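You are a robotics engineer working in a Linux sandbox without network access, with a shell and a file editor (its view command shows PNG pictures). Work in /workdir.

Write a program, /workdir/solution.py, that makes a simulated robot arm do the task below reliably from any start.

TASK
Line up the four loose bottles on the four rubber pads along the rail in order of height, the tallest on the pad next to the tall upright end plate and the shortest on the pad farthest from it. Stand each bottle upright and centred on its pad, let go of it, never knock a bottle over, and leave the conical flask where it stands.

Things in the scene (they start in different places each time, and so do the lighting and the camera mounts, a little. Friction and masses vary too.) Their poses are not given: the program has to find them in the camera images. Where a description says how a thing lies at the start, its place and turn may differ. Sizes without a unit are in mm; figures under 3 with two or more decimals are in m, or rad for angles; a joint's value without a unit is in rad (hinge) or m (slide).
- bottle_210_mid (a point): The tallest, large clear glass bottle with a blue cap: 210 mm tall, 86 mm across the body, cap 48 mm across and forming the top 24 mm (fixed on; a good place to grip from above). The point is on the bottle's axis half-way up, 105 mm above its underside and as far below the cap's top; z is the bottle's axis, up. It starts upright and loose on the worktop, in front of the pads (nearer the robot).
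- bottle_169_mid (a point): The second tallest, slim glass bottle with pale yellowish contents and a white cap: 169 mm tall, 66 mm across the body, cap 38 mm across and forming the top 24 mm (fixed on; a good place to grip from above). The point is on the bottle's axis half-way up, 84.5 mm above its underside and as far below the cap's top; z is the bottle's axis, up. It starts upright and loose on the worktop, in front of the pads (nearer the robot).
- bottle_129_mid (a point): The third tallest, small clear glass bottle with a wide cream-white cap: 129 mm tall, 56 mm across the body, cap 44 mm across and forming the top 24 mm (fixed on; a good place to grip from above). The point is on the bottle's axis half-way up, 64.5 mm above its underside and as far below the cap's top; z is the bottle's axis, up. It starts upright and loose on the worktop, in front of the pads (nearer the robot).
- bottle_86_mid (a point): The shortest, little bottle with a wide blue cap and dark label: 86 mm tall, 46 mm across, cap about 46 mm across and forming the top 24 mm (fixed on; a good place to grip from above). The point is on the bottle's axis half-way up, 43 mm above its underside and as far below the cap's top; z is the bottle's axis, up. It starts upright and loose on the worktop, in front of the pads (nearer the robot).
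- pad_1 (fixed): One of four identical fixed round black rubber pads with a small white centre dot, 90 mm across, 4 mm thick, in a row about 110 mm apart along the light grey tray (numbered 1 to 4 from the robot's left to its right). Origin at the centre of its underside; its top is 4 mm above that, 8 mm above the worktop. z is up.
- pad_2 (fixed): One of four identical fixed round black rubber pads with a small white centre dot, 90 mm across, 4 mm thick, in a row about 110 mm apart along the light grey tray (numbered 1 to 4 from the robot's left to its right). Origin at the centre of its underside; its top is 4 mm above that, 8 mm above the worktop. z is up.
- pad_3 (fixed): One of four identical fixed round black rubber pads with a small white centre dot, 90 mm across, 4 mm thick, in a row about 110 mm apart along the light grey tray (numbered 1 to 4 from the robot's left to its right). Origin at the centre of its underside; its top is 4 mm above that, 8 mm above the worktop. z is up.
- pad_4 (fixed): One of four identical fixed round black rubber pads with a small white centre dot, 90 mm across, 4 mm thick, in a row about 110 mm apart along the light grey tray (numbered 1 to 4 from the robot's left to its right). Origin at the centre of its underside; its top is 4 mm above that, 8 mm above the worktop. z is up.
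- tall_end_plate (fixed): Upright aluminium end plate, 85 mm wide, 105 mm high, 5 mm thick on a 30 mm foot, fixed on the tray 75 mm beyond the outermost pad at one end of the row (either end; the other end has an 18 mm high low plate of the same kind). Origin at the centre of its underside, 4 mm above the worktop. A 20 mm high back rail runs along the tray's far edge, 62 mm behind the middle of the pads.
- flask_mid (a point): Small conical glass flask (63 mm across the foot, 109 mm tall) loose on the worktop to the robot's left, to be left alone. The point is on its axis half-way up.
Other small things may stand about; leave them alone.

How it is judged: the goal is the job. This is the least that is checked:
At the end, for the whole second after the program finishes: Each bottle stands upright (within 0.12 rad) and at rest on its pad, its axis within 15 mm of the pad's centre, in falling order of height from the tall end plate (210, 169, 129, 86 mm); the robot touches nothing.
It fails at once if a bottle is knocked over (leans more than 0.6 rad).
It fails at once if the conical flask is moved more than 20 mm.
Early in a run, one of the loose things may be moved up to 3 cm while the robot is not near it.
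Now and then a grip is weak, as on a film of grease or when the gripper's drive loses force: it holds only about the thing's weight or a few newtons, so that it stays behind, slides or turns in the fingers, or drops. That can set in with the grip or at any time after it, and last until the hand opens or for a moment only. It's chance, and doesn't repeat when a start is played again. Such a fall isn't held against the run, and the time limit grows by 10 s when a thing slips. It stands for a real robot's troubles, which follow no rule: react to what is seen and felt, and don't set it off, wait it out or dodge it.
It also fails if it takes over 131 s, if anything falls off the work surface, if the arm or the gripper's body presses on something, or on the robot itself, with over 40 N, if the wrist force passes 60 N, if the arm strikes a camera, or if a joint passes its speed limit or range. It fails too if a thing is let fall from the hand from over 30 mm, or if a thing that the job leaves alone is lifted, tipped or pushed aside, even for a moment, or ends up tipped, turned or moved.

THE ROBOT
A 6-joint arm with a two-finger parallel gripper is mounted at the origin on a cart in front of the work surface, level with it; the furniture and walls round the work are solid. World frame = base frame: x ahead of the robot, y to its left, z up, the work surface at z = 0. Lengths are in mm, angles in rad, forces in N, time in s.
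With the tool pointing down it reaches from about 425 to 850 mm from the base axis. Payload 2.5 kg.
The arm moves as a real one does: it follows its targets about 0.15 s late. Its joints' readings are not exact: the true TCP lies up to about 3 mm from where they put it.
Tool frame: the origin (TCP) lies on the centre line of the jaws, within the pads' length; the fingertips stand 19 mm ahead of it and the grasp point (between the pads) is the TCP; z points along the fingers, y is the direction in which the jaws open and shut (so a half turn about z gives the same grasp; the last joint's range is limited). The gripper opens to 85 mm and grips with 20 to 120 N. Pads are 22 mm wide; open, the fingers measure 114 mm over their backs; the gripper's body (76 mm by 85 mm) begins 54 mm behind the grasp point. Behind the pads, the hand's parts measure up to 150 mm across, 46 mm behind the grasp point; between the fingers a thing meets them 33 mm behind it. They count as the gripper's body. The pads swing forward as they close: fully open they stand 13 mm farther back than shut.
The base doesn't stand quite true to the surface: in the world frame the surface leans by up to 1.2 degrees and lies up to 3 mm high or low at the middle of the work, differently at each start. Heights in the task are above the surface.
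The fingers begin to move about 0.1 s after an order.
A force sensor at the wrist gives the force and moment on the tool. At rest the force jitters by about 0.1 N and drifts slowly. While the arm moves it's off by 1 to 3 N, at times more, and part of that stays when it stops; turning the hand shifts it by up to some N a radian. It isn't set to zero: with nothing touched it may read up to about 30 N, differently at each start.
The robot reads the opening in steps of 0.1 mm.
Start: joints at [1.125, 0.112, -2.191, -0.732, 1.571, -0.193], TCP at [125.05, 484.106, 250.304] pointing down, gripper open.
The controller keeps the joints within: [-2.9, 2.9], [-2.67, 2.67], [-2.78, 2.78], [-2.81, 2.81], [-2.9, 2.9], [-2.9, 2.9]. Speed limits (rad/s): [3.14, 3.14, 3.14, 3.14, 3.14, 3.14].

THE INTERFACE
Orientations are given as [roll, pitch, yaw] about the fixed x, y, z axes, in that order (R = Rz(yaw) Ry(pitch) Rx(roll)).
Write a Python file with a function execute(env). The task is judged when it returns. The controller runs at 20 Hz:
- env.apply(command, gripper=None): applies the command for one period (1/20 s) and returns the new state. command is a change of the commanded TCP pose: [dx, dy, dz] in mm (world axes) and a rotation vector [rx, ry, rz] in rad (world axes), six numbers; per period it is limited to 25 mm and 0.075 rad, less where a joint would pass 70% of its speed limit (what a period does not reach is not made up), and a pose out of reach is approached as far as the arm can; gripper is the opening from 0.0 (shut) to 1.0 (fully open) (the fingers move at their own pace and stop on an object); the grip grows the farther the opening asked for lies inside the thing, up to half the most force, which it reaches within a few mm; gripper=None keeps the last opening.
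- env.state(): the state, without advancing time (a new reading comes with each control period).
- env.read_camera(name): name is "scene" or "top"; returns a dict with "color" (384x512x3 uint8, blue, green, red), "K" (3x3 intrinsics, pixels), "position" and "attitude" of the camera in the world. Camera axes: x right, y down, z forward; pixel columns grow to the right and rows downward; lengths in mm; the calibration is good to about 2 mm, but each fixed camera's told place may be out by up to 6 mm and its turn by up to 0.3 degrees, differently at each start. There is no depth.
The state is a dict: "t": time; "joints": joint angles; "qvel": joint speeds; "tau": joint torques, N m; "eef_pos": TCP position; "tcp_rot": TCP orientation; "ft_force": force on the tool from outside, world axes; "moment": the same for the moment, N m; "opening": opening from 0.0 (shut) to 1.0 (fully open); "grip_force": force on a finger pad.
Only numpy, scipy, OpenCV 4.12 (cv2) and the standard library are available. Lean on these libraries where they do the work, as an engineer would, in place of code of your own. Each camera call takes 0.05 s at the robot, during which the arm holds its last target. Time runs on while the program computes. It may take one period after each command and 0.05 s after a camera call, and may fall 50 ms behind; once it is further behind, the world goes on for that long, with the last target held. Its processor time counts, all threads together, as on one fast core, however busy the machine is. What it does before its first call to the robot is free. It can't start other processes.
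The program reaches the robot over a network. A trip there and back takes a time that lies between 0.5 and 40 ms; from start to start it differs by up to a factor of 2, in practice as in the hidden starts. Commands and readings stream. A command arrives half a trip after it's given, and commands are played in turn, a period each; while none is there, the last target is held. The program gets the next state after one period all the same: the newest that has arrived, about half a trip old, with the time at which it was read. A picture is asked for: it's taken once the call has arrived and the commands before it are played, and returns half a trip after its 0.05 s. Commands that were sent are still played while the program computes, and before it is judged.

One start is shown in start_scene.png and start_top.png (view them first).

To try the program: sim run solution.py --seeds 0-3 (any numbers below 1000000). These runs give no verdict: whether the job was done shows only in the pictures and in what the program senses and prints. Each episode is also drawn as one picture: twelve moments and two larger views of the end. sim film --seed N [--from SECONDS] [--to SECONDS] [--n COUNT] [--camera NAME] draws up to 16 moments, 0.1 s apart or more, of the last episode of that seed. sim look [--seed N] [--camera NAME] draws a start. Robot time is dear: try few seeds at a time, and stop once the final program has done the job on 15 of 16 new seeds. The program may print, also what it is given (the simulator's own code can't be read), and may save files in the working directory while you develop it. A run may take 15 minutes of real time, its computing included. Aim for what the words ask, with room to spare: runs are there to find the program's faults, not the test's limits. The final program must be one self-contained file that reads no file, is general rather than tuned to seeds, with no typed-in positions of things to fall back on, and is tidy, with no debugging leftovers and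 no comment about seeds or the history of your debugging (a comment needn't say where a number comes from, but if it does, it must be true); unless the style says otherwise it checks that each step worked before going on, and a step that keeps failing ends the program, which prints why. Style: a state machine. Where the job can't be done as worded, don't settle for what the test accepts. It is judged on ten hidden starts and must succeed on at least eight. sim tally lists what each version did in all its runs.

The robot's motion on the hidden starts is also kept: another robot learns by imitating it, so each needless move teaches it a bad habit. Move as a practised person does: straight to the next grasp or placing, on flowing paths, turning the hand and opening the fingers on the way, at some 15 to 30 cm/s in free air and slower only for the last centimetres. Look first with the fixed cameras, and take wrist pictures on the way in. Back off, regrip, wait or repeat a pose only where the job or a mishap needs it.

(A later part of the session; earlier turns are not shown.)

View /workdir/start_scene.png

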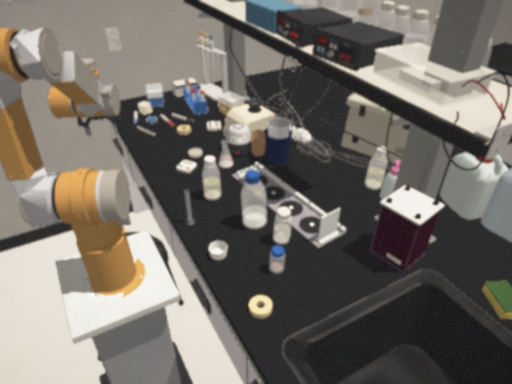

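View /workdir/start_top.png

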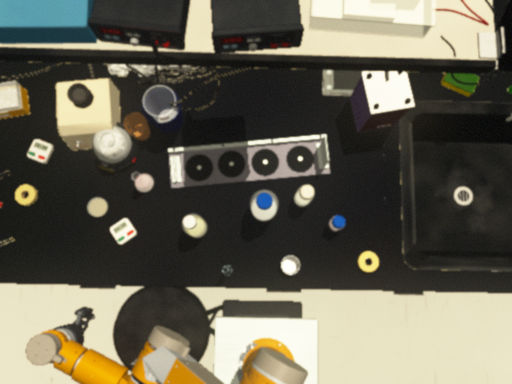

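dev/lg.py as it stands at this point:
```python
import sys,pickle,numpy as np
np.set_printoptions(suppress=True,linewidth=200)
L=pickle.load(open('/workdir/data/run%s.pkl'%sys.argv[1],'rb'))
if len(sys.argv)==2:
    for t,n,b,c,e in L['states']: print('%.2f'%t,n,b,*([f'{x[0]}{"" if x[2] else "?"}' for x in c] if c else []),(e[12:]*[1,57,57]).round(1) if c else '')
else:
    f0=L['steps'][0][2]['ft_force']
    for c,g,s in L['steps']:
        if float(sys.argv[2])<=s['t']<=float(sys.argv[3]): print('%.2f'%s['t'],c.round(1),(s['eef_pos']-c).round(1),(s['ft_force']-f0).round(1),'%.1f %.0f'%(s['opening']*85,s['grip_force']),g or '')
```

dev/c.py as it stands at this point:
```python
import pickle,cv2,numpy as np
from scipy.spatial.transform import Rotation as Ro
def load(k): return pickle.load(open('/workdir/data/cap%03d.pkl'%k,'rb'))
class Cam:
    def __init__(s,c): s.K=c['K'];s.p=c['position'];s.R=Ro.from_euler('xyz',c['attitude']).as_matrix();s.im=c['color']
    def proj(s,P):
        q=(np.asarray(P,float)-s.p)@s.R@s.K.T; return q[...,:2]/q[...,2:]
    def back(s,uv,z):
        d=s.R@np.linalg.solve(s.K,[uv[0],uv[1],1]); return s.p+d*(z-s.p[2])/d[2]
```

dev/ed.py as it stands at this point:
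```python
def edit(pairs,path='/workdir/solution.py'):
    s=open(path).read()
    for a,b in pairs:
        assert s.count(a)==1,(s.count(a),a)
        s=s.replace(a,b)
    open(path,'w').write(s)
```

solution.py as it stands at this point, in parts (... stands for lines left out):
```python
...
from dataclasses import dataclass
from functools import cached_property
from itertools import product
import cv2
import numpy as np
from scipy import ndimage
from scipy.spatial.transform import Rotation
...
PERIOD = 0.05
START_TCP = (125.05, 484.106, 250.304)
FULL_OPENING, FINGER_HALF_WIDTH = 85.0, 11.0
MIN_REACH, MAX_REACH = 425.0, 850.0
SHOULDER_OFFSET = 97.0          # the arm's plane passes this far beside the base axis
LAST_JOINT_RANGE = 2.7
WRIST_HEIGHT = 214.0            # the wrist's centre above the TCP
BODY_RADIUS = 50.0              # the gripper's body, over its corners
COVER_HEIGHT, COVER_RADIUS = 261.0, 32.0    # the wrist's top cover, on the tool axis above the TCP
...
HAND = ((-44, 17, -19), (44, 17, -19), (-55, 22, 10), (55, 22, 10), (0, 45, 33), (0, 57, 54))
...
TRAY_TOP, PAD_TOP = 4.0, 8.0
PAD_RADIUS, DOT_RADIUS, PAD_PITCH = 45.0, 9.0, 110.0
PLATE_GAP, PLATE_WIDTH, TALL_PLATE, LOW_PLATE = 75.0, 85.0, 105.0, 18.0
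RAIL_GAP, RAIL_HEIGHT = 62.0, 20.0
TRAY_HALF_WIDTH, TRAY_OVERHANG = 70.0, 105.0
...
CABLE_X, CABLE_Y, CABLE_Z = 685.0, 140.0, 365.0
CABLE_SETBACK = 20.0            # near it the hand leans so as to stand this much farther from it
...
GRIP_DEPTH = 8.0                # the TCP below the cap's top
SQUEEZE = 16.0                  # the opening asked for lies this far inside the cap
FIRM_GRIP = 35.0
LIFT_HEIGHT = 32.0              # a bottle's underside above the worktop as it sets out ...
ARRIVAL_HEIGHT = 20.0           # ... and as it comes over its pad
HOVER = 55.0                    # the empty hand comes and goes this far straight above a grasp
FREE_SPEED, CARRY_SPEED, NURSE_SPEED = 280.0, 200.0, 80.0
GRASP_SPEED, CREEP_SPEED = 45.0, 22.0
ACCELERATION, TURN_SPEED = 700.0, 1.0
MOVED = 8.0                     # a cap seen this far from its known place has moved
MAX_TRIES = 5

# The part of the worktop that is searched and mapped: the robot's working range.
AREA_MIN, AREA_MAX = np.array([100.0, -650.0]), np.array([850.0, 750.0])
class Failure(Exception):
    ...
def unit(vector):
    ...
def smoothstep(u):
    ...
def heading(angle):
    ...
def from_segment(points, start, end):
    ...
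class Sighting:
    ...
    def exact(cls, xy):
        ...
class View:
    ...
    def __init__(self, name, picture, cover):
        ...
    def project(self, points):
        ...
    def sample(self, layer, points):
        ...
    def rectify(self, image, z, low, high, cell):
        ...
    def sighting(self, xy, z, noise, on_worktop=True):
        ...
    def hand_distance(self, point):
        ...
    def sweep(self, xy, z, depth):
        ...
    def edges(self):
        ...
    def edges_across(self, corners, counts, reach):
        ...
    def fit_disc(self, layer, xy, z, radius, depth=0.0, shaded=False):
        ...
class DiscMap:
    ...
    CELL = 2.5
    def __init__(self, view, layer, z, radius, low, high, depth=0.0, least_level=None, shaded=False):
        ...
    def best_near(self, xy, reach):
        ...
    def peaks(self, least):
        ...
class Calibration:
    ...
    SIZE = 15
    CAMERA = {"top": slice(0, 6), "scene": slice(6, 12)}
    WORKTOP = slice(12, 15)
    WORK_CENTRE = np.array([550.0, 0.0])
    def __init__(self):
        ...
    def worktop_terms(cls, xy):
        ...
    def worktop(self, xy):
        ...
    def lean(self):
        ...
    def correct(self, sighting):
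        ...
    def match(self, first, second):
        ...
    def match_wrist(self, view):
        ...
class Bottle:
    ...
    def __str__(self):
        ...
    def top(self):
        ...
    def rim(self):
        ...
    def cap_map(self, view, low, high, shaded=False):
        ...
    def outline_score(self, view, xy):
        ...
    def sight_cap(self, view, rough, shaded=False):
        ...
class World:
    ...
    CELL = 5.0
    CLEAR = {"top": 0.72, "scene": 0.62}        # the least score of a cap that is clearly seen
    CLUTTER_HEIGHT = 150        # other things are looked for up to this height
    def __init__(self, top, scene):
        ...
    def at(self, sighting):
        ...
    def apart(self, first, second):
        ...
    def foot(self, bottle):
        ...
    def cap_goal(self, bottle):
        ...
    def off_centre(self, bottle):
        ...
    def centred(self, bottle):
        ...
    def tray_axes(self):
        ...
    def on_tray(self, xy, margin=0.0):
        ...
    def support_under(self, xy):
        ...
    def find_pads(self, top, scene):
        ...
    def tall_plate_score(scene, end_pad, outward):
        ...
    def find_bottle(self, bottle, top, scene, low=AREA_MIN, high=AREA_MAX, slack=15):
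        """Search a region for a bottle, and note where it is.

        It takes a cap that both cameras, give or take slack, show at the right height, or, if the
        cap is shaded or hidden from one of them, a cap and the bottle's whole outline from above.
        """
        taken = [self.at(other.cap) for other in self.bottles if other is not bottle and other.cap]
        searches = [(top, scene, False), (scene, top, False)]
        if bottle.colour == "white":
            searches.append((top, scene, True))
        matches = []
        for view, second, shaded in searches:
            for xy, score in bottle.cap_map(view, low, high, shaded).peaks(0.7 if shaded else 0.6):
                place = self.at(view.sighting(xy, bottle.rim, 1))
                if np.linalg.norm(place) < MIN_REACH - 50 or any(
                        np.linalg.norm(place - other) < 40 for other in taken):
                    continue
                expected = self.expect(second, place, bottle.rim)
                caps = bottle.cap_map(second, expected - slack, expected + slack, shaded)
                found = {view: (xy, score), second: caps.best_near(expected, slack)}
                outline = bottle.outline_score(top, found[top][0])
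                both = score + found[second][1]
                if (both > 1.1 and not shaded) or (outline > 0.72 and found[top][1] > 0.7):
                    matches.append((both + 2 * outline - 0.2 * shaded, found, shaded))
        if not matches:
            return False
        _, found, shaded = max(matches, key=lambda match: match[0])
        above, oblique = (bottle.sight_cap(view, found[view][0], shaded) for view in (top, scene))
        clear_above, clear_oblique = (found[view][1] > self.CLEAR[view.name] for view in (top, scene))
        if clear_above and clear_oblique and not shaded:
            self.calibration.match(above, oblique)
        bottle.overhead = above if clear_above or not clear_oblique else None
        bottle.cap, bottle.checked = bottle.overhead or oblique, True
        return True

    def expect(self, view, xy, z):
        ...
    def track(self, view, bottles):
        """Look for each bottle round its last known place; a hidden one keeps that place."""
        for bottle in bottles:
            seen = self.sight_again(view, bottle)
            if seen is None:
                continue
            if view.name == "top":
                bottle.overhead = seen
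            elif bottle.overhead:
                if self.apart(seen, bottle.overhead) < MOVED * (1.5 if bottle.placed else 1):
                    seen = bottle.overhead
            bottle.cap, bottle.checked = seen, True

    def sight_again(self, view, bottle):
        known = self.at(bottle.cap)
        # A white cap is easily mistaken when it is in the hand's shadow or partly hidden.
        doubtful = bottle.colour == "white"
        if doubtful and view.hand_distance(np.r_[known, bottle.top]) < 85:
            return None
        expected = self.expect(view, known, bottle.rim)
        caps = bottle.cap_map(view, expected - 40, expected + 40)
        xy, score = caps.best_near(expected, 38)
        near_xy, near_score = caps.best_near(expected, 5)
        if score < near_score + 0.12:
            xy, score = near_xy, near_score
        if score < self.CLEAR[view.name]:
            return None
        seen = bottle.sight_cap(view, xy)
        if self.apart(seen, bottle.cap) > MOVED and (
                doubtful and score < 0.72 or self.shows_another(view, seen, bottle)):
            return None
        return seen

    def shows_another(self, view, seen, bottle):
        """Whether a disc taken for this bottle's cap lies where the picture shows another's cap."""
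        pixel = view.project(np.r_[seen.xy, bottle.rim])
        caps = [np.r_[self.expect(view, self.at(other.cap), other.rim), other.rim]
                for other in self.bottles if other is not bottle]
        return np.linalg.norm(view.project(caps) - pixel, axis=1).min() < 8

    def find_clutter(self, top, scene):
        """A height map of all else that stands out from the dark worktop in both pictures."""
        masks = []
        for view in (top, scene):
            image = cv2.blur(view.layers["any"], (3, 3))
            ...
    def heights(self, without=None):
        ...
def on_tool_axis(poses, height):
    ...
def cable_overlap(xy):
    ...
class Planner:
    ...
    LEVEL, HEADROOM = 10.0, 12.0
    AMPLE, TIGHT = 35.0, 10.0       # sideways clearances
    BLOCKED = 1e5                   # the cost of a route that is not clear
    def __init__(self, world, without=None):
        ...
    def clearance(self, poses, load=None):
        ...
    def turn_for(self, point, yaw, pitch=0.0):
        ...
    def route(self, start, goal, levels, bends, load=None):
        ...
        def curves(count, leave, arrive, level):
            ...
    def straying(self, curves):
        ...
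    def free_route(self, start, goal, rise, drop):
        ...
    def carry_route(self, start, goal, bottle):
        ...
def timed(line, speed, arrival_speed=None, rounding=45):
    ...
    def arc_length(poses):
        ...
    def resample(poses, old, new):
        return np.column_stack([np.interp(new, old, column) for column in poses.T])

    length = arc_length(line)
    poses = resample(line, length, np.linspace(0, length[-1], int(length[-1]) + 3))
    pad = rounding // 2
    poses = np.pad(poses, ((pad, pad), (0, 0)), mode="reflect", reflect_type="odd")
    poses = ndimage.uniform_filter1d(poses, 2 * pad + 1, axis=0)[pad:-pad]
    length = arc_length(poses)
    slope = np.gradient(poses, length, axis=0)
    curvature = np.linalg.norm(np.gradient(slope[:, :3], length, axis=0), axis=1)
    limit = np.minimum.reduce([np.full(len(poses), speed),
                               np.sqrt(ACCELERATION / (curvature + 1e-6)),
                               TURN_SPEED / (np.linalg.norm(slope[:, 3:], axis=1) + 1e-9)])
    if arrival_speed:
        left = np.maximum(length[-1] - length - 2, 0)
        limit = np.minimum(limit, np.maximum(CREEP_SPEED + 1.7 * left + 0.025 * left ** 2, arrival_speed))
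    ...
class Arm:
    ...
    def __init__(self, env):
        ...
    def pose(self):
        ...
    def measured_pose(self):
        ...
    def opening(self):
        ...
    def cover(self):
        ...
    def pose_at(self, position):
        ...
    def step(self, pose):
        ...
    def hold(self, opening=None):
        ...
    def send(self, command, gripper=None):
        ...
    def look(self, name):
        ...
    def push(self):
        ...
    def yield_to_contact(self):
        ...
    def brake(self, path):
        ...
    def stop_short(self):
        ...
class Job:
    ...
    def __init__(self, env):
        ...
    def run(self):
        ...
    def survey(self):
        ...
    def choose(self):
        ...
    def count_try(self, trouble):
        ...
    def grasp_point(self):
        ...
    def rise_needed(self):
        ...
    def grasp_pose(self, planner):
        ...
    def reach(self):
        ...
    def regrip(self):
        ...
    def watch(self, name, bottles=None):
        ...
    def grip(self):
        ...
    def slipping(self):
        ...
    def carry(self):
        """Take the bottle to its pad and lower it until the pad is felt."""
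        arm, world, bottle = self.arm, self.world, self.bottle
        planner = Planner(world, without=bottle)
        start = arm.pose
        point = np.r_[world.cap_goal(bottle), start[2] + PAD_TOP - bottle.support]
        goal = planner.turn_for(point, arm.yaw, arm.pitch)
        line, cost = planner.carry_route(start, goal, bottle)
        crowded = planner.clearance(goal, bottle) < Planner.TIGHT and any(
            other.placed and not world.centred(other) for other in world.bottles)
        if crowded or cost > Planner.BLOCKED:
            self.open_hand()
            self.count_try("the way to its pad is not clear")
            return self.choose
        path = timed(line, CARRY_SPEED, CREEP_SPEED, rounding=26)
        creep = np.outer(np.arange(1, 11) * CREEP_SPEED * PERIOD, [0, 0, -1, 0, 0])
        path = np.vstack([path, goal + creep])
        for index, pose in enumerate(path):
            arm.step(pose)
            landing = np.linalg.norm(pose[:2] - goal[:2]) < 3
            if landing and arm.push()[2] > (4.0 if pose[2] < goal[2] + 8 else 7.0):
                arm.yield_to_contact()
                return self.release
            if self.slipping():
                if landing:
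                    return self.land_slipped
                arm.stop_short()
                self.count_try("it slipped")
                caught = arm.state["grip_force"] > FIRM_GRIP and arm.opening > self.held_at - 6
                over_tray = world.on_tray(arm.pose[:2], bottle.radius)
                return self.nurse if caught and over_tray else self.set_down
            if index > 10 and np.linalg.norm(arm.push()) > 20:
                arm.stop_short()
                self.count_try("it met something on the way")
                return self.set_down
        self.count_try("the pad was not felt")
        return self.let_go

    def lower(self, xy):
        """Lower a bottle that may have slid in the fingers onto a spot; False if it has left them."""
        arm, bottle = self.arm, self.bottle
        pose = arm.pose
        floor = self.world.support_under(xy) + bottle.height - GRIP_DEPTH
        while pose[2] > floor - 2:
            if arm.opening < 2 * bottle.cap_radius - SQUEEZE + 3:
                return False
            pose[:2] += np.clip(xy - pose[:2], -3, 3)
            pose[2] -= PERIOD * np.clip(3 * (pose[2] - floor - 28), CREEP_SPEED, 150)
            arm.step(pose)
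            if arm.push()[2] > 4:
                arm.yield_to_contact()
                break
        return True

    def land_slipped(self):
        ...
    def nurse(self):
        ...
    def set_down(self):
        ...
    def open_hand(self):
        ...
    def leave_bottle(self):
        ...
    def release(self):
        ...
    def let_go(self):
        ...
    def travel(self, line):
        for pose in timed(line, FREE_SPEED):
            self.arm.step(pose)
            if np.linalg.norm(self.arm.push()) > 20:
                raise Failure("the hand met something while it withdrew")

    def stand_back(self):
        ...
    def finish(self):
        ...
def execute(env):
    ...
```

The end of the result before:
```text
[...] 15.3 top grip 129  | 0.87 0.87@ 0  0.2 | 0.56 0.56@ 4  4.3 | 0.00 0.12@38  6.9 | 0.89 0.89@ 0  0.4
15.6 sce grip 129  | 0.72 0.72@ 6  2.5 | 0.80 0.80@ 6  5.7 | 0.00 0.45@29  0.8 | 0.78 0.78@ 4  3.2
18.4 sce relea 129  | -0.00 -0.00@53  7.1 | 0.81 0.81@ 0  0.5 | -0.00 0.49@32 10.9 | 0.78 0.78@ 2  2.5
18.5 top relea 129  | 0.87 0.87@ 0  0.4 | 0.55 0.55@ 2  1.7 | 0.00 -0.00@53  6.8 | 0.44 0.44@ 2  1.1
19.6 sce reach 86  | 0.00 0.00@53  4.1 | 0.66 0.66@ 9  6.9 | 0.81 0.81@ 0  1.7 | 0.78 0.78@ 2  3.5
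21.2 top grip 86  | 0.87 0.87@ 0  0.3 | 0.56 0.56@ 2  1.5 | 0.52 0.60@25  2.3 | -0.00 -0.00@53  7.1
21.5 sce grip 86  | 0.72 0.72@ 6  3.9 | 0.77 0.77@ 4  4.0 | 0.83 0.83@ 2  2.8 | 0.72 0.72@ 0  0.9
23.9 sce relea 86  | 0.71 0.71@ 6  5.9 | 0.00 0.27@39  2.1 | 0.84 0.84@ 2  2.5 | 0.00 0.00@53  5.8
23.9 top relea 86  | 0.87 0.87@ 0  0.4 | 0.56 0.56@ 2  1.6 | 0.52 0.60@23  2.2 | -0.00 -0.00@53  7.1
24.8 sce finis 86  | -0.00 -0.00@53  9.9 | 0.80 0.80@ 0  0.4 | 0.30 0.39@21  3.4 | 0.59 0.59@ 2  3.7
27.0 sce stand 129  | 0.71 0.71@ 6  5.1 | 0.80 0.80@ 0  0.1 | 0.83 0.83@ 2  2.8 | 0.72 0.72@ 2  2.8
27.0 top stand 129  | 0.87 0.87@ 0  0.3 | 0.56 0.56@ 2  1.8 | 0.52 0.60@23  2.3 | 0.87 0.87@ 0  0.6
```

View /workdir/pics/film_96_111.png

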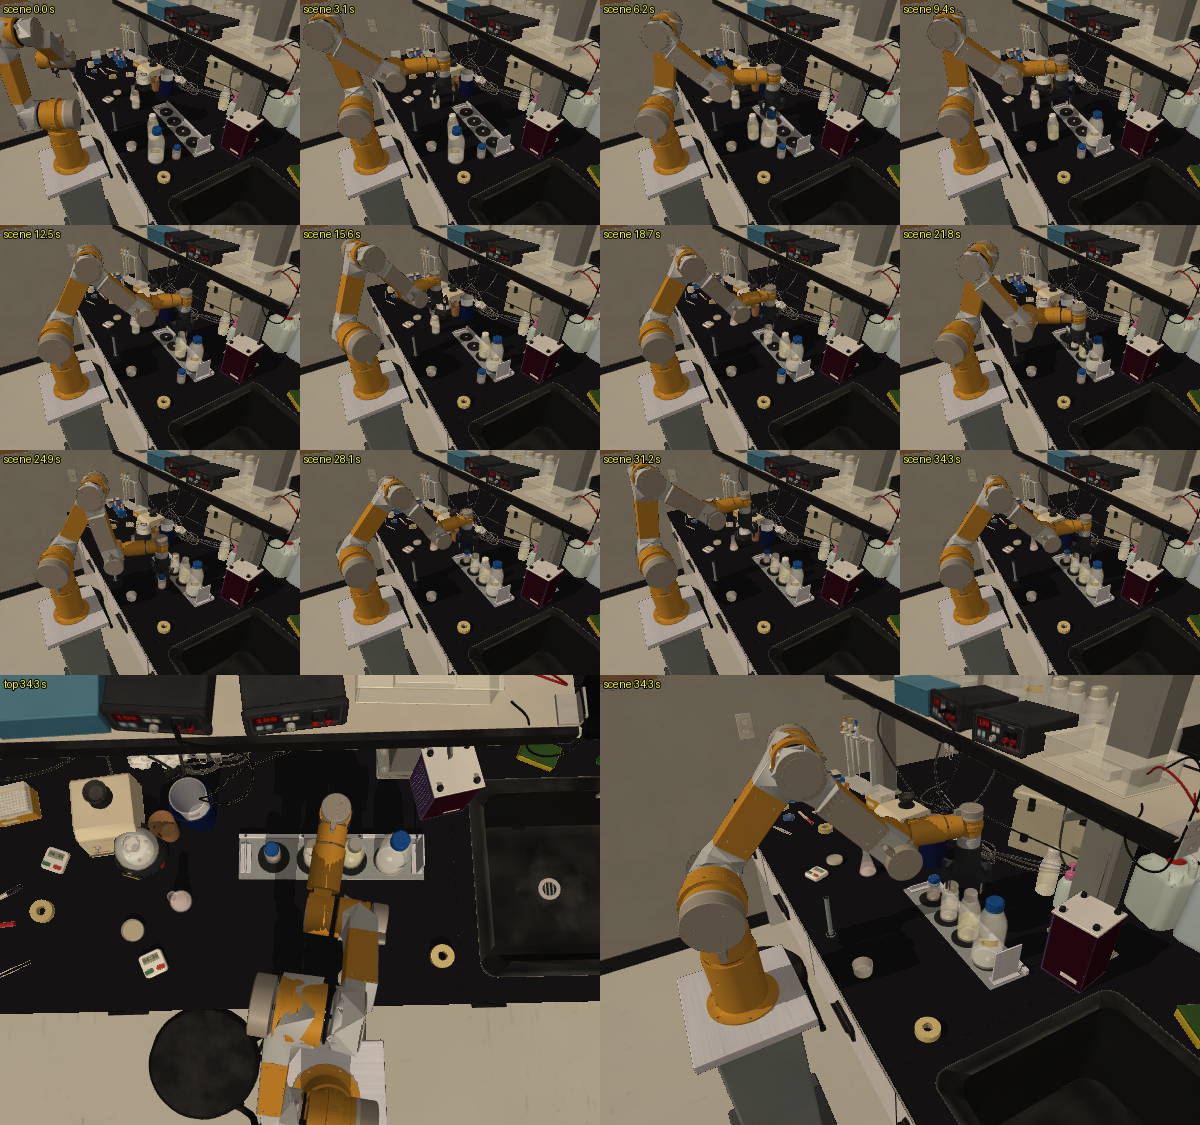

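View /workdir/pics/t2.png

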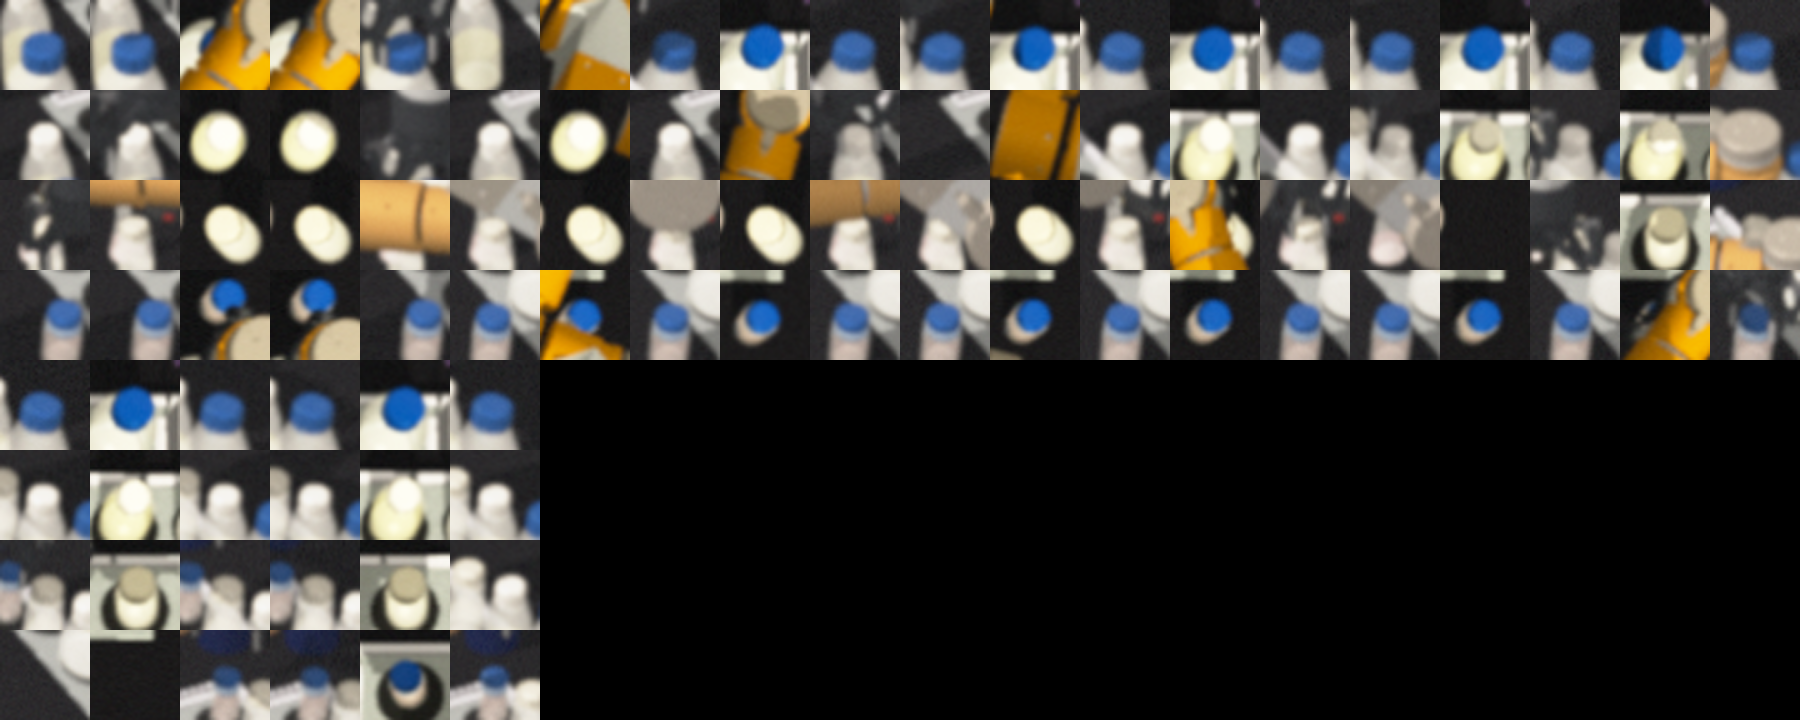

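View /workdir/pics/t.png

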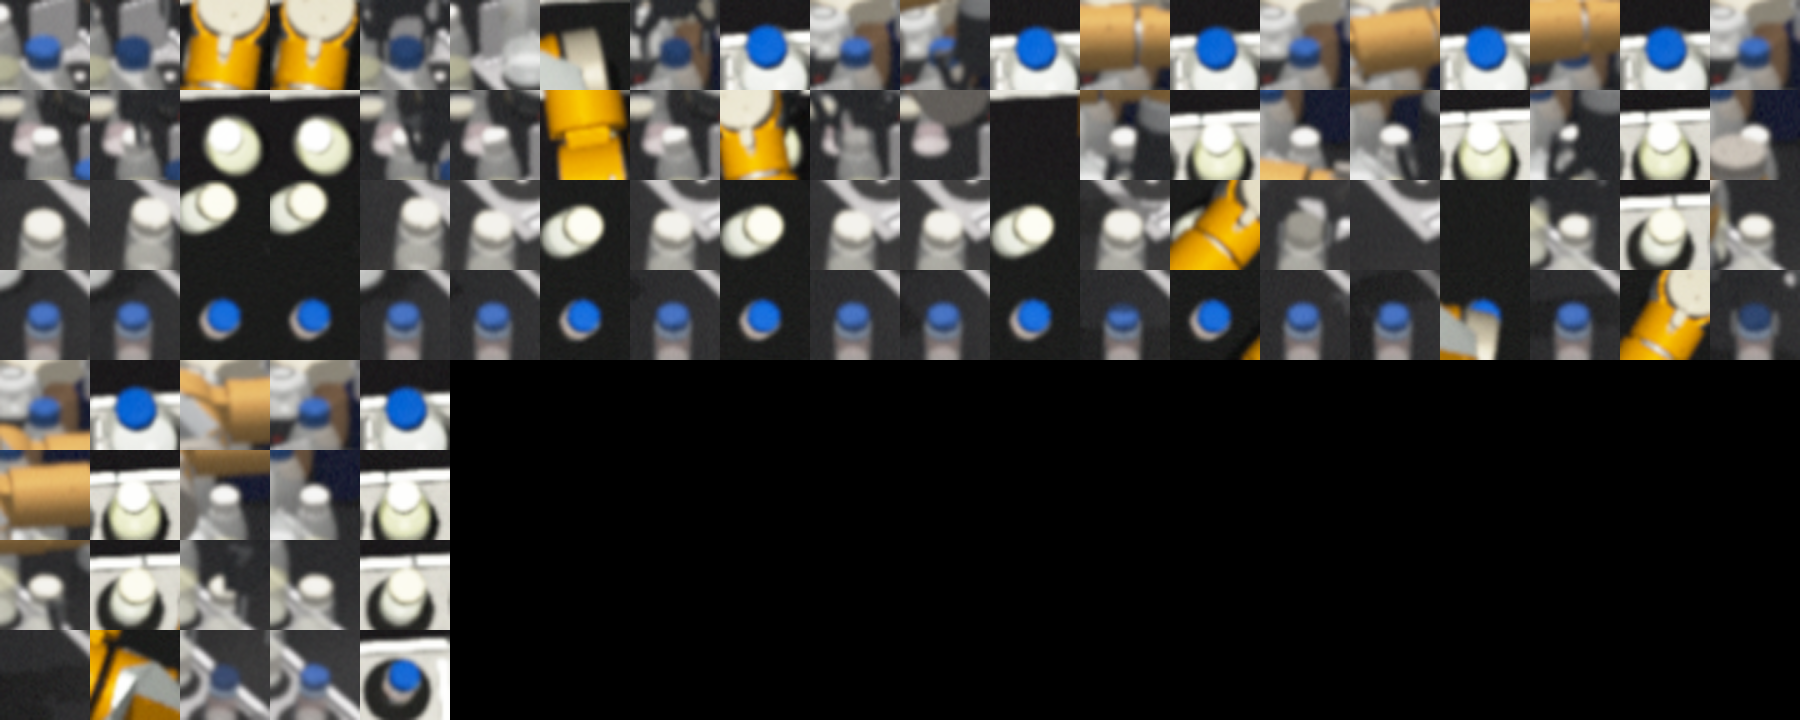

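```bash
cd /workdir/dev && python3 lg.py 15507 | tail -12; python3 lg.py 15507 23.6 24.7; python3 lg.py 15507 18.7 19.4; python3 lg.py 15507 5.6 6.3;  python3 lg.py 82800 32.5 33.3; cat > trk2.py <<'E'
import sys,glob; sys.path.insert(0,'/workdir')
from c import *
import solution as S
for f in sorted(glob.glob('../data/run*.pkl')):
  L=pickle.load(open(f,'rb'))
  P=L['pics'];w=S.World(S.View('top',P[1][1],0),S.View('scene',P[0][1],0));print(f)
  for n,p,s,cov in P[2:]:
    st=[x for x in L['states'] if x[0]<=s['t']-.02][-1];w.calibration.errors=st[4];v=S.View(n,p,cov);o=''
    for b,(xy,rim,ch) in list(zip(w.bottles,st[3]))[1:3]:
        b.support=rim+3-b.height
        if b.support<7 or np.linalg.norm(xy-w.at(b.pad))>20: o+=' |'+' '*44;continue
        e=w.expect(v,xy,rim);o+=' |%s h%3.0f'%(' ' if ch else '?',min(999,v.hand_distance(np.r_[xy,b.top])))
        for sh in(0,1):
            m=b.cap_map(v,e-40,e+40,sh);a,sa=m.best_near(e,38);c,sc=m.best_near(e,5)
            o+=' %.2f %.2f@%2.0f %4.1f'%(abs(sc),abs(sa),np.linalg.norm(a-e),np.linalg.norm(b.sight_cap(v,c,sh).xy-e))
        o+=' o%.2f'%b.outline_score(v,e)
    if o.strip(' |') and f[-9:-4] in sys.argv: print('%.1f'%s['t'],n[:3],st[1][:5].ljust(5),'%3d'%st[2],o)
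E
python3 trk2.py 82800 89005 15507 14798
```

```text
19.52 choose 129 [599.6 158.2] [610.4  47.2] [616.  -62.7]? [ 496.  -250.7] [-1.   0.7  0.2]
19.52 reach 86 [599.6 158.2] [610.4  47.2] [616.  -62.7]? [ 496.  -250.7] [-1.   0.7  0.2]
21.74 grip 86 [599.6 158.2] [610.4  47.2] [616.  -62.7]? [ 496.  -250.7] [-1.   0.7  0.2]
22.35 carry 86 [600.2 158. ] [610.5  47.2] [616.  -62.7]? [ 496.2 -250.8] [-0.9  0.7  0.2]
24.40 release 86 [600.2 158. ] [610.5  47.2] [616.  -62.7]? [ 496.2 -250.8] [-0.9  0.7  0.2]
24.71 choose 86 [599.6 158. ] [610.4  47.3] [616.  -62.7]? [ 627.9 -172. ]? [-1.   0.7  0.2]
24.71 finish 86 [599.6 158. ] [610.4  47.3] [616.  -62.7]? [ 627.9 -172. ]? [-1.   0.7  0.2]
25.53 choose 86 [599.6 158. ] [610.  47.] [616.  -62.7]? [ 630.8 -171.4] [-1.   0.7  0.2]
25.53 finish 86 [599.6 158. ] [610.  47.] [616.  -62.7]? [ 630.8 -171.4] [-1.   0.7  0.2]
25.53 stand_back 129 [599.6 158. ] [610.  47.] [616.  -62.7]? [ 630.8 -171.4] [-1.   0.7  0.2]
27.93 choose 129 [599.5 158.3] [610.  47.] [617.6 -63.4] [ 628.4 -170.5] [-1.   0.7  0.2]
27.93 finish 129 [599.5 158.3] [610.  47.] [617.6 -63.4] [ 628.4 -170.5] [-1.   0.7  0.2]
23.60 [ 614.1 -175.9   98. ] [-13.3  -2.9  -0.1] [ 1.1  0.8 -1.3] 41.8 61 
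23.65 [ 616.9 -174.9   97.7] [-11.6  -2.3  -0.2] [-0.2  1.3 -1.1] 41.8 61 
23.70 [ 619.3 -174.    97.2] [-10.1  -1.8   0.1] [-0.2  0.3 -1.1] 41.8 61 
23.75 [ 621.4 -173.3   96.3] [-8.7 -1.6  0.8] [-0.4  0.7 -1.2] 41.8 61 
23.80 [ 623.  -172.7   95.2] [-7.4 -1.5  1.9] [-0.4  1.  -0.7] 41.8 61 
23.85 [ 624.3 -172.2   94. ] [-6.  -1.4  2.8] [ 0.   0.2 -0.5] 41.8 61 
23.90 [ 625.3 -171.9   92.6] [-4.8 -1.2  3.5] [ 0.1  0.4 -0.2] 41.8 61 
23.95 [ 626.  -171.7   91.3] [-3.8 -1.   3.9] [ 0.2  0.2 -0.9] 41.8 61 
24.00 [ 626.4 -171.5   90. ] [-2.9 -0.7  3.9] [-0.4  0.2 -0.6] 41.8 61 
24.05 [ 626.8 -171.4   88.8] [-2.3 -0.5  3.7] [-0.2  0.4 -0.7] 41.8 61 
24.10 [ 627.  -171.3   87.7] [-2.  -0.2  3.2] [-0.2 -0.1 -1.3] 41.8 61 
24.15 [ 627.1 -171.2   86.6] [-1.9 -0.   2.7] [ 0.1  0.5 -1.1] 41.8 61 
24.20 [ 627.2 -171.2   85.5] [-1.5  0.   2.7] [-0.1 -0.1 -1.1] 41.8 61 
24.25 [ 627.2 -171.2   84.4] [-1.  -0.   2.9] [-0.2 -0.3 -0.1] 41.8 61 
24.30 [ 627.2 -171.2   83.3] [-0.4 -0.3  4. ] [-1.8  0.8  2.6] 41.8 61 
24.35 [ 627.2 -171.2   82.2] [ 0.1 -0.5  5. ] [-13.1   4.6  17.1] 41.8 63 
24.40 [ 627.2 -171.2   86.6] [ 0.5 -0.7  0.4] [-21.6   7.1  29.3] 41.8 65 
24.45 [ 627.2 -171.2   86.6] [ 0.7 -0.8  0.4] [-27.   9.  37.] 41.8 66 1.0
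24.66 [ 627.2 -171.2   86.6] [ 0.4 -0.3 -0.7] [ 0.7 -0.5  0.4] 59.6 0 1.0
18.72 [612.6 -61.1 137.2] [-7.   2.4  2. ] [ 0.4  0.2 -2.4] 43.5 57 
18.77 [613.5 -61.5 135.9] [-5.6  1.9  2.9] [ 0.2 -0.1 -2. ] 43.5 57 
18.82 [614.2 -61.8 134.5] [-4.4  1.5  3.4] [ 0.2  0.1 -2.6] 43.5 57 
18.87 [614.7 -62.  133.3] [-3.4  1.2  3.5] [ 0.1 -0.1 -2.6] 43.5 57 
18.92 [615.  -62.1 132. ] [-2.8  0.9  3.3] [ 0.5 -0.3 -2.8] 43.5 57 
18.97 [615.2 -62.2 130.9] [-2.5  0.8  2.8] [-0.6 -0.3 -2.7] 43.5 57 
19.02 [615.4 -62.3 129.8] [-2.1  0.7  2.5] [-0.6 -0.  -2.8] 43.5 57 
19.07 [615.5 -62.3 128.7] [-1.6  0.5  2.6] [-0.  -0.3 -2.8] 43.5 57 
19.12 [615.5 -62.3 127.6] [-1.   0.4  2.9] [ 0.  -0.3 -3.1] 43.5 57 
19.17 [615.5 -62.3 126.5] [-0.5 -0.   3.5] [-4.9 -0.   4.7] 43.5 59 
19.22 [615.5 -62.3 129.6] [ 0.1 -0.3  0.4] [-10.6   1.   13.5] 43.5 61 
19.27 [615.5 -62.3 129.6] [ 0.5 -0.4  0.4] [-14.6   1.7  20.4] 43.5 63 1.0
5.62 [597.1 158.7 218.5] [-7.  -0.7  1. ] [ 0.8  0.2 -5.3] 45.7 58 
5.67 [598.  159.  217.2] [-5.4 -0.7  2.3] [ 0.6  0.2 -5.2] 45.7 58 
5.72 [598.7 159.2 215.9] [-4.2 -0.7  2.8] [ 1.2  0.2 -5.9] 45.7 58 
5.78 [599.1 159.3 214.6] [-3.5 -0.7  2.8] [ 0.2 -0.3 -5.8] 45.7 58 
5.83 [599.5 159.4 213.4] [-3.1 -0.7  2.4] [-0.2 -0.5 -5.9] 45.7 58 
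5.88 [599.7 159.5 212.3] [-2.5 -0.7  2.2] [-0.4 -0.1 -5.8] 45.7 58 
5.92 [599.8 159.6 211.2] [-1.8 -0.7  2.4] [-0.4  0.1 -5.8] 45.7 58 
5.97 [599.9 159.6 210.2] [-1.2 -0.6  2.8] [-0.1  0.2 -5.8] 45.7 58 
6.03 [599.9 159.6 209.1] [-0.5 -0.4  3.6] [-3.2 -0.   0. ] 45.7 57 
6.08 [599.9 159.6 212.2] [0.2 0.  0.6] [-6.9  0.2  6.7] 45.7 57 
6.12 [599.9 159.6 212.2] [0.8 0.4 0.7] [-9.1 -0.  11.5] 45.7 56 1.0
32.52 [668.7 -28.9 150.1] [-0.8  0.1 12.6] [ 0.1 -0.7 -0.1] 85.0 0 
32.57 [668.7 -28.9 146.7] [-0.7  0.1 10.6] [ 0.1 -0.1  0.2] 85.0 0 
32.62 [668.7 -28.9 143.8] [-0.6  0.1  9.2] [ 0.   0.2 -0.1] 85.0 0 
32.67 [668.7 -28.9 141.2] [-0.3  0.1  8.3] [-0.  -0.   0.5] 85.0 0 
32.72 [668.7 -28.9 138.8] [-0.1  0.   7.7] [ 0.7 -0.9  0.3] 85.0 0 
32.77 [668.7 -28.9 136.6] [ 0.  -0.   7.4] [ 0.  -0.6  0.3] 85.0 0 
32.82 [668.7 -28.9 134.3] [0.2 0.  7.2] [-1.4 -1.5  4.8] 85.0 2 
32.87 [668.7 -28.9 132.1] [ 1.8 -0.3  9.7] [-2.7 -1.3 10.2] 85.0 4 
32.92 [668.7 -28.9 141.3] [ 3.2 -0.6  0.5] [-5.3 -1.8 21.6] 85.0 9 
32.97 [668.7 -28.9 142.7] [ 4.3 -1.  -0.7] [-3.8 -1.9 24.5] 85.0 10 
../data/run06612.pkl
../data/run14798.pkl
18.3 sce reach 129  |? h 85 0.71 0.81@13 11.6 0.72 0.81@13 11.6 o0.43 |                                            
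19.9 top grip  129  |? h413 0.30 0.75@13  6.8 0.57 0.77@13 12.3 o0.38 |                                            
20.1 sce grip  129  |? h146 0.71 0.81@13 11.6 0.72 0.81@13 11.6 o0.39 |                                            
24.1 sce relea 129  |  h 60 0.81 0.81@ 0  1.1 0.81 0.81@ 0  1.1 o0.44 |                                            
24.2 top relea 129  |  h115 0.75 0.75@ 0  0.1 0.76 0.76@ 0  0.1 o0.41 |                                            
24.4 sce reach 169  |  h 60 0.78 0.78@ 4  4.0 0.80 0.80@ 4  4.0 o0.33 |? h  2 0.00 0.00@53 11.4 0.51 0.59@14 11.7 o0.57
26.4 top grip  169  |  h  5 0.00 0.36@20 10.8 0.49 0.63@34  8.7 o0.35 |? h104 0.61 0.61@ 7  6.9 0.68 0.71@33  6.9 o0.77
26.7 sce grip  169  |  h  8 0.00 0.00@53  1.3 0.52 0.52@ 2  0.8 o0.38 |? h113 0.77 0.78@ 9  6.7 0.79 0.79@ 9  6.5 o0.64
28.1 sce relea 169  |  h 14 0.00 0.00@53  8.8 0.00 0.53@18  8.2 o0.29 |  h117 0.82 0.82@ 0  0.9 0.82 0.82@ 0  0.9 o0.57
28.2 top relea 169  |  h 14 0.00 0.34@30  6.6 0.45 0.58@37  9.6 o0.37 |  h111 0.63 0.63@ 0  1.2 0.68 0.70@28  1.2 o0.78
29.8 sce reach  86  |? h162 0.81 0.81@ 2  1.6 0.81 0.81@ 2  1.6 o0.43 |  h256 0.82 0.82@ 0  0.2 0.82 0.82@ 0  0.2 o0.56
31.4 top grip   86  |? h204 0.68 0.68@ 2  2.2 0.72 0.72@ 2  2.2 o0.46 |  h295 0.65 0.65@ 0  1.8 0.70 0.71@29  1.8 o0.78
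31.7 sce grip   86  |? h219 0.81 0.81@ 2  1.5 0.81 0.81@ 2  1.5 o0.43 |  h320 0.82 0.82@ 0  0.2 0.83 0.83@ 0  0.2 o0.56
35.1 sce regri  86  |  h  9 0.00 0.00@53  5.1 0.00 0.31@45 11.7 o0.22 |  h 47 0.66 0.69@ 8  8.9 0.68 0.70@ 8  8.9 o0.43
35.9 top grip   86  |  h173 0.65 0.65@ 4  1.9 0.70 0.70@ 4  1.8 o0.44 |  h 74 0.63 0.63@ 0  1.6 0.69 0.71@29  2.0 o0.78
36.2 sce grip   86  |  h 12 0.00 0.00@53  0.6 0.00 0.41@53  5.1 o0.09 |  h 45 0.73 0.73@ 6  4.8 0.74 0.74@ 6  4.8 o0.40
38.1 sce relea  86  |  h104 0.00 0.20@53 10.9 0.28 0.32@41  8.6 o0.07 |  h 62 0.81 0.81@ 0  1.3 0.82 0.82@ 0  1.3 o0.62
38.2 top relea  86  |  h216 0.66 0.66@ 4  1.4 0.70 0.70@ 4  1.8 o0.44 |  h103 0.63 0.63@ 0  2.1 0.69 0.71@29  2.3 o0.79
39.1 sce finis  86  |  h104 0.81 0.81@ 2  0.7 0.81 0.81@ 2  0.7 o0.45 |  h 62 0.56 0.56@ 6  4.3 0.59 0.65@18  4.3 o0.41
40.9 sce stand  86  |  h187 0.81 0.81@ 2  0.2 0.81 0.81@ 2  0.2 o0.43 |  h268 0.82 0.82@ 0  1.0 0.82 0.82@ 0  1.0 o0.56
41.0 top stand  86  |  h109 0.65 0.65@ 2  0.7 0.70 0.70@ 0  0.5 o0.45 |  h173 0.63 0.63@ 0  1.7 0.69 0.71@29  2.0 o0.79
../data/run15507.pkl
14.0 sce reach 129  |? h140 0.79 0.79@ 4  3.0 0.79 0.79@ 4  3.0 o0.60 |                                            
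15.7 top grip  129  |? h238 0.61 0.61@ 2  2.1 0.68 0.68@ 2  2.1 o0.69 |                                            
16.0 sce grip  129  |? h266 0.79 0.79@ 4  3.2 0.79 0.79@ 4  3.2 o0.60 |                                            
19.3 sce relea 129  |  h 62 0.79 0.79@ 0  0.3 0.79 0.79@ 0  0.3 o0.61 |                                            
19.4 top relea 129  |  h110 0.62 0.62@ 2  1.7 0.68 0.68@ 2  1.7 o0.69 |                                            
20.5 sce reach  86  |  h 64 0.79 0.79@ 0  0.7 0.80 0.80@ 0  0.7 o0.49 |? h 11 0.80 0.80@ 2  1.6 0.81 0.81@ 2  1.6 o0.78
22.0 top grip   86  |  h305 0.62 0.62@ 2  1.7 0.69 0.69@ 2  1.7 o0.69 |? h213 0.65 0.65@ 2  1.1 0.74 0.74@ 0  1.2 o0.84
22.4 sce grip   86  |  h 70 0.79 0.79@ 0  0.1 0.80 0.80@ 0  0.1 o0.46 |? h 17 0.00 0.26@53  9.2 0.28 0.42@44 10.6 o0.18
24.5 sce relea  86  |  h131 0.00 0.00@53  5.9 0.12 0.28@37  5.2 o0.41 |? h 71 0.80 0.80@ 2  1.8 0.81 0.81@ 2  1.8 o0.73
24.6 top relea  86  |  h219 0.62 0.62@ 2  1.6 0.69 0.69@ 2  1.5 o0.69 |? h110 0.64 0.64@ 2  1.2 0.73 0.73@ 0  1.2 o0.84
25.5 sce finis  86  |  h131 0.79 0.79@ 0  0.4 0.79 0.79@ 0  0.4 o0.60 |? h 71 0.45 0.45@ 6  2.2 0.58 0.67@15 12.8 o0.66
27.9 sce stand 129  |  h255 0.79 0.79@ 0  0.5 0.79 0.79@ 0  0.5 o0.60 |? h348 0.80 0.80@ 2  1.7 0.81 0.81@ 2  1.7 o0.76
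27.9 top stand 129  |  h184 0.61 0.61@ 2  1.3 0.68 0.68@ 2  1.3 o0.69 |? h254 0.65 0.65@ 2  1.0 0.74 0.74@ 0  0.9 o0.84
../data/run21583.pkl
../data/run35223.pkl
../data/run36085.pkl
../data/run47139.pkl
../data/run48902.pkl
../data/run52882.pkl
../data/run82800.pkl
15.1 sce reach 129  |? h237 0.73 0.73@ 0  0.4 0.76 0.76@ 0  0.4 o0.75 |                                            
16.6 top grip  129  |? h361 0.68 0.68@ 0  0.9 0.70 0.70@ 0  0.9 o0.80 |                                            
16.9 sce grip  129  |? h398 0.73 0.73@ 0  0.9 0.76 0.76@ 0  0.9 o0.78 |                                            
19.8 sce relea 129  |  h111 0.68 0.68@ 4  1.9 0.72 0.72@ 2  1.6 o0.69 |                                            
19.9 top relea 129  |  h105 0.36 0.59@42  3.8 0.63 0.65@44  4.1 o0.73 |                                            
21.5 sce reach  86  |  h 99 0.71 0.71@ 0  1.0 0.73 0.73@ 0  1.0 o0.74 |? h 44 0.00 0.00@53  7.3 0.00 0.49@38 12.2 o0.49
23.2 top grip   86  |  h212 0.56 0.56@ 4  2.5 0.60 0.62@25  1.7 o0.82 |? h298 0.27 0.54@38  3.6 0.73 0.76@35  3.1 o0.88
23.6 sce grip   86  |  h  8 0.18 0.43@33 14.6 0.34 0.51@33 14.5 o0.24 |? h 42 0.00 0.48@40  4.4 0.58 0.58@ 2  3.2 o0.17
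27.5 sce relea  86  |  h207 0.73 0.73@ 2  2.1 0.76 0.76@ 2  2.1 o0.72 |? h 98 0.00 0.27@44  5.5 0.65 0.65@ 6  4.3 o0.74
27.5 top relea  86  |  h194 0.68 0.68@ 2  1.6 0.70 0.70@ 2  1.6 o0.80 |? h 97 0.09 0.54@38  4.7 0.68 0.76@35  4.0 o0.83
28.4 sce finis  86  |  h206 0.73 0.73@ 0  0.2 0.76 0.76@ 0  0.2 o0.69 |? h100 0.00 0.38@38  4.9 0.67 0.67@ 5  4.4 o0.69
30.1 sce stand 129  |  h437 0.73 0.73@ 0  0.1 0.76 0.76@ 0  0.1 o0.71 |? h371 0.00 0.33@45  5.7 0.67 0.67@ 6  5.0 o0.75
30.2 top stand 129  |  h348 0.68 0.68@ 0  0.6 0.70 0.70@ 0  0.6 o0.80 |? h278 0.05 0.53@38  4.2 0.69 0.76@35  3.4 o0.84
31.6 sce reach 129  |  h182 0.73 0.73@ 0  0.6 0.76 0.76@ 0  0.6 o0.69 |                                            
../data/run89005.pkl
13.8 sce reach 129  |? h 46 0.80 0.80@ 4  5.3 0.80 0.80@ 4  5.3 o0.27 |                                            
15.3 top grip  129  |? h386 0.56 0.56@ 4  4.3 0.67 0.68@40  4.2 o0.43 |                                            
15.6 sce grip  129  |? h 87 0.80 0.80@ 6  5.7 0.80 0.80@ 6  5.7 o0.48 |                                            
18.4 sce relea 129  |  h 65 0.81 0.81@ 0  0.5 0.81 0.81@ 0  0.5 o0.56 |                                            
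18.5 top relea 129  |  h110 0.55 0.55@ 2  1.7 0.66 0.67@36  1.5 o0.41 |                                            
19.6 sce reach  86  |  h 38 0.66 0.66@ 9  6.9 0.69 0.70@ 9  6.9 o0.41 |? h 28 0.81 0.81@ 0  1.7 0.82 0.82@ 0  1.7 o0.60
21.2 top grip   86  |  h267 0.56 0.56@ 2  1.5 0.67 0.68@36  1.5 o0.40 |? h187 0.52 0.60@25  2.3 0.70 0.71@25  4.0 o0.74
21.5 sce grip   86  |  h 25 0.77 0.77@ 4  4.0 0.78 0.78@ 4  4.0 o0.47 |? h 75 0.83 0.83@ 2  2.8 0.83 0.83@ 2  2.8 o0.60
23.9 sce relea  86  |  h130 0.00 0.27@39  2.1 0.28 0.39@30  5.0 o0.23 |? h 67 0.84 0.84@ 2  2.5 0.84 0.84@ 2  2.5 o0.59
23.9 top relea  86  |  h221 0.56 0.56@ 2  1.6 0.67 0.68@36  1.5 o0.40 |? h107 0.52 0.60@23  2.2 0.70 0.71@25  4.1 o0.73
24.8 sce finis  86  |  h130 0.80 0.80@ 0  0.4 0.81 0.81@ 0  0.4 o0.57 |? h 66 0.30 0.39@21  3.4 0.59 0.64@20  3.3 o0.44
27.0 sce stand 129  |  h244 0.80 0.80@ 0  0.1 0.80 0.80@ 0  0.1 o0.54 |? h343 0.83 0.83@ 2  2.8 0.84 0.84@ 2  2.8 o0.61
27.0 top stand 129  |  h175 0.56 0.56@ 2  1.8 0.68 0.68@34  1.8 o0.41 |? h248 0.52 0.60@23  2.3 0.70 0.71@25  3.9 o0.73
../data/run94791.pkl
```

```bash
cd /workdir/dev && python3 - <<'E'
from ed import edit
edit([
('GRASP_SPEED, CREEP_SPEED = 45.0, 22.0','GRASP_SPEED, CREEP_SPEED = 45.0, 16.0'),
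('np.maximum(CREEP_SPEED + 1.7 * left + 0.025 * left ** 2, arrival_speed)','np.maximum(CREEP_SPEED + 2.0 * left + 0.025 * left ** 2, arrival_speed)'),
('np.outer(np.arange(1, 11) * CREEP_SPEED','np.outer(np.arange(1, 15) * CREEP_SPEED'),
('(4.0 if pose[2] < goal[2] + 8 else 7.0)','(2.5 if pose[2] < goal[2] + 4 else 6.0)'),
('''            if arm.push()[2] > 4:
''','''            if arm.push()[2] > 3:
'''),
('''        for pose in timed(line, FREE_SPEED):
            self.arm.step(pose)
            if np.linalg.norm(self.arm.push()) > 20:
''','''        for index, pose in enumerate(timed(line, FREE_SPEED)):
            self.arm.step(pose)
            if index > 10 and np.linalg.norm(self.arm.push()) > 20:     # at first, a contact is still easing
'''),
('.peaks(0.7 if shaded else 0.6):','.peaks(0.65 if shaded else 0.6):'),
('found[top][1] > 0.7):','found[top][1] > 0.65):'),
('''                if np.linalg.norm(place) < MIN_REACH - 50 or any(
                        np.linalg.norm(place - other) < 40 for other in taken):
''','''                if (np.linalg.norm(place) < MIN_REACH - 50 or self.shows_another(view, xy, bottle)
                        or any(np.linalg.norm(place - other) < 40 for other in taken)):
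'''),
('self.shows_another(view, seen, bottle)):','self.shows_another(view, seen.xy, bottle)):'),
('''    def shows_another(self, view, seen, bottle):
        """Whether a disc taken for this bottle's cap lies where the picture shows another's cap."""
        pixel = view.project(np.r_[seen.xy, bottle.rim])
        caps = [np.r_[self.expect(view, self.at(other.cap), other.rim), other.rim]
                for other in self.bottles if other is not bottle]
        return np.linalg.norm(view.project(caps) - pixel, axis=1).min() < 8
''','''    def confirm(self, view, bottle):
        """A fainter sighting, in shade or against the tray, which counts only where a cap is expected."""
        expected = self.expect(view, self.at(bottle.cap), bottle.rim)
        shaded = bottle.colour == "white"
        xy, score = bottle.cap_map(view, expected - 5, expected + 5, shaded).best_near(expected, 5)
        seen = bottle.sight_cap(view, xy, shaded)
        return seen if score > 0.65 and self.apart(seen, bottle.cap) < 6 else None

    def shows_another(self, view, xy, bottle):
        """Whether a disc taken for this bottle's cap lies where the picture shows another's cap."""
        pixel = view.project(np.r_[xy, bottle.rim])
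        caps = [np.r_[self.expect(view, self.at(other.cap), other.rim), other.rim]
                for other in self.bottles if other is not bottle and other.cap]
        return any(np.linalg.norm(view.project(cap) - pixel) < 8 for cap in caps)
'''),
('''            seen = self.sight_again(view, bottle)
            if seen is None:
                continue
''','''            seen = self.sight_again(view, bottle)
            if seen is None and bottle.placed and not bottle.checked:
                seen = self.confirm(view, bottle)
            if seen is None:
                continue
'''),
])
E
cat > fb.py <<'E'
import sys,glob; sys.path.insert(0,'/workdir')
from c import *
import solution as S
for f in sorted(glob.glob('../data/run*.pkl')):
  L=pickle.load(open(f,'rb'))
  P=L['pics'];w=S.World(S.View('top',P[1][1],0),S.View('scene',P[0][1],0))
  for i in range(2,len(P)-1):
    (n,p,s,cov),(n2,p2,s2,cov2)=P[i],P[i+1]
    st=[x for x in L['states'] if x[0]<=s['t']-.02][-1]
    if st[1]!='stand_back' or n!='scene' or n2!='top': continue
    w.calibration.errors=st[4];sc,top=S.View(n,p,cov),S.View(n2,p2,cov2);o=''
    for b in w.bottles:
        for x,(xy,rim,ch) in zip(w.bottles,st[3]): x.support=rim+3-x.height;x.cap=S.Sighting.exact(xy)
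        xy=w.at(b.cap);ok=w.find_bottle(b,top,sc,xy-150,xy+150,10);w.calibration.errors=st[4]
        o+=' | %s%s %5.1f'%('*' if b.height==st[2] else ' ',b.support>0,np.linalg.norm(w.at(b.cap)-xy) if ok else -1)
    print(f[-9:-4],'%.1f'%s['t'],o)
E
python3 fb.py; python3 all.py | awk '{print}' | grep -v -E "True.*d0\..*d0\..*d0\..*d0\."
```

```text
06612 15.0  |  True   0.3 | *False   3.8 |  False   2.3 |  False   0.3
06612 38.5  |  True   0.3 |  True   0.2 |  True  10.3 | *False  16.7
06612 46.7  |  True   0.2 |  True   0.3 | *True  10.3 |  True   1.3
14798 40.9  |  True   0.3 |  True   0.2 |  True   0.7 | *True   3.0
15507 27.9  |  True   0.3 |  True   0.5 | *True   1.8 |  True   2.7
35223 6.9  | *False  22.4 |  False   0.0 |  False   0.1 |  False   0.2
47139 23.3  |  True   0.5 |  True   0.2 |  True   0.5 | *False   2.5
52882 27.5  |  True   3.9 |  True   0.1 |  True   0.3 | *True   1.8
82800 30.1  |  True   0.3 |  True   0.1 | *True   4.9 |  True   0.8
89005 27.0  |  True   0.2 |  True   0.2 | *True   2.4 |  True   0.6
20 0.45s [0.65 0.12] None 3.43  o0.89 r0.00 d-1.0 | 3.30  o0.93 r2.69 d-1.0 | 3.03S o0.93 r0.00 d-1.0 | 3.49  o0.91 r0.00 d-1.0
57 0.42s [0.69 0.13] None 3.44  o0.91 r0.00 d-1.0 | 3.30  o0.92 r1.48 d-1.0 | 2.93S o0.91 r0.00 d-1.0 | 3.08  o0.90 r0.00 d-1.0
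```

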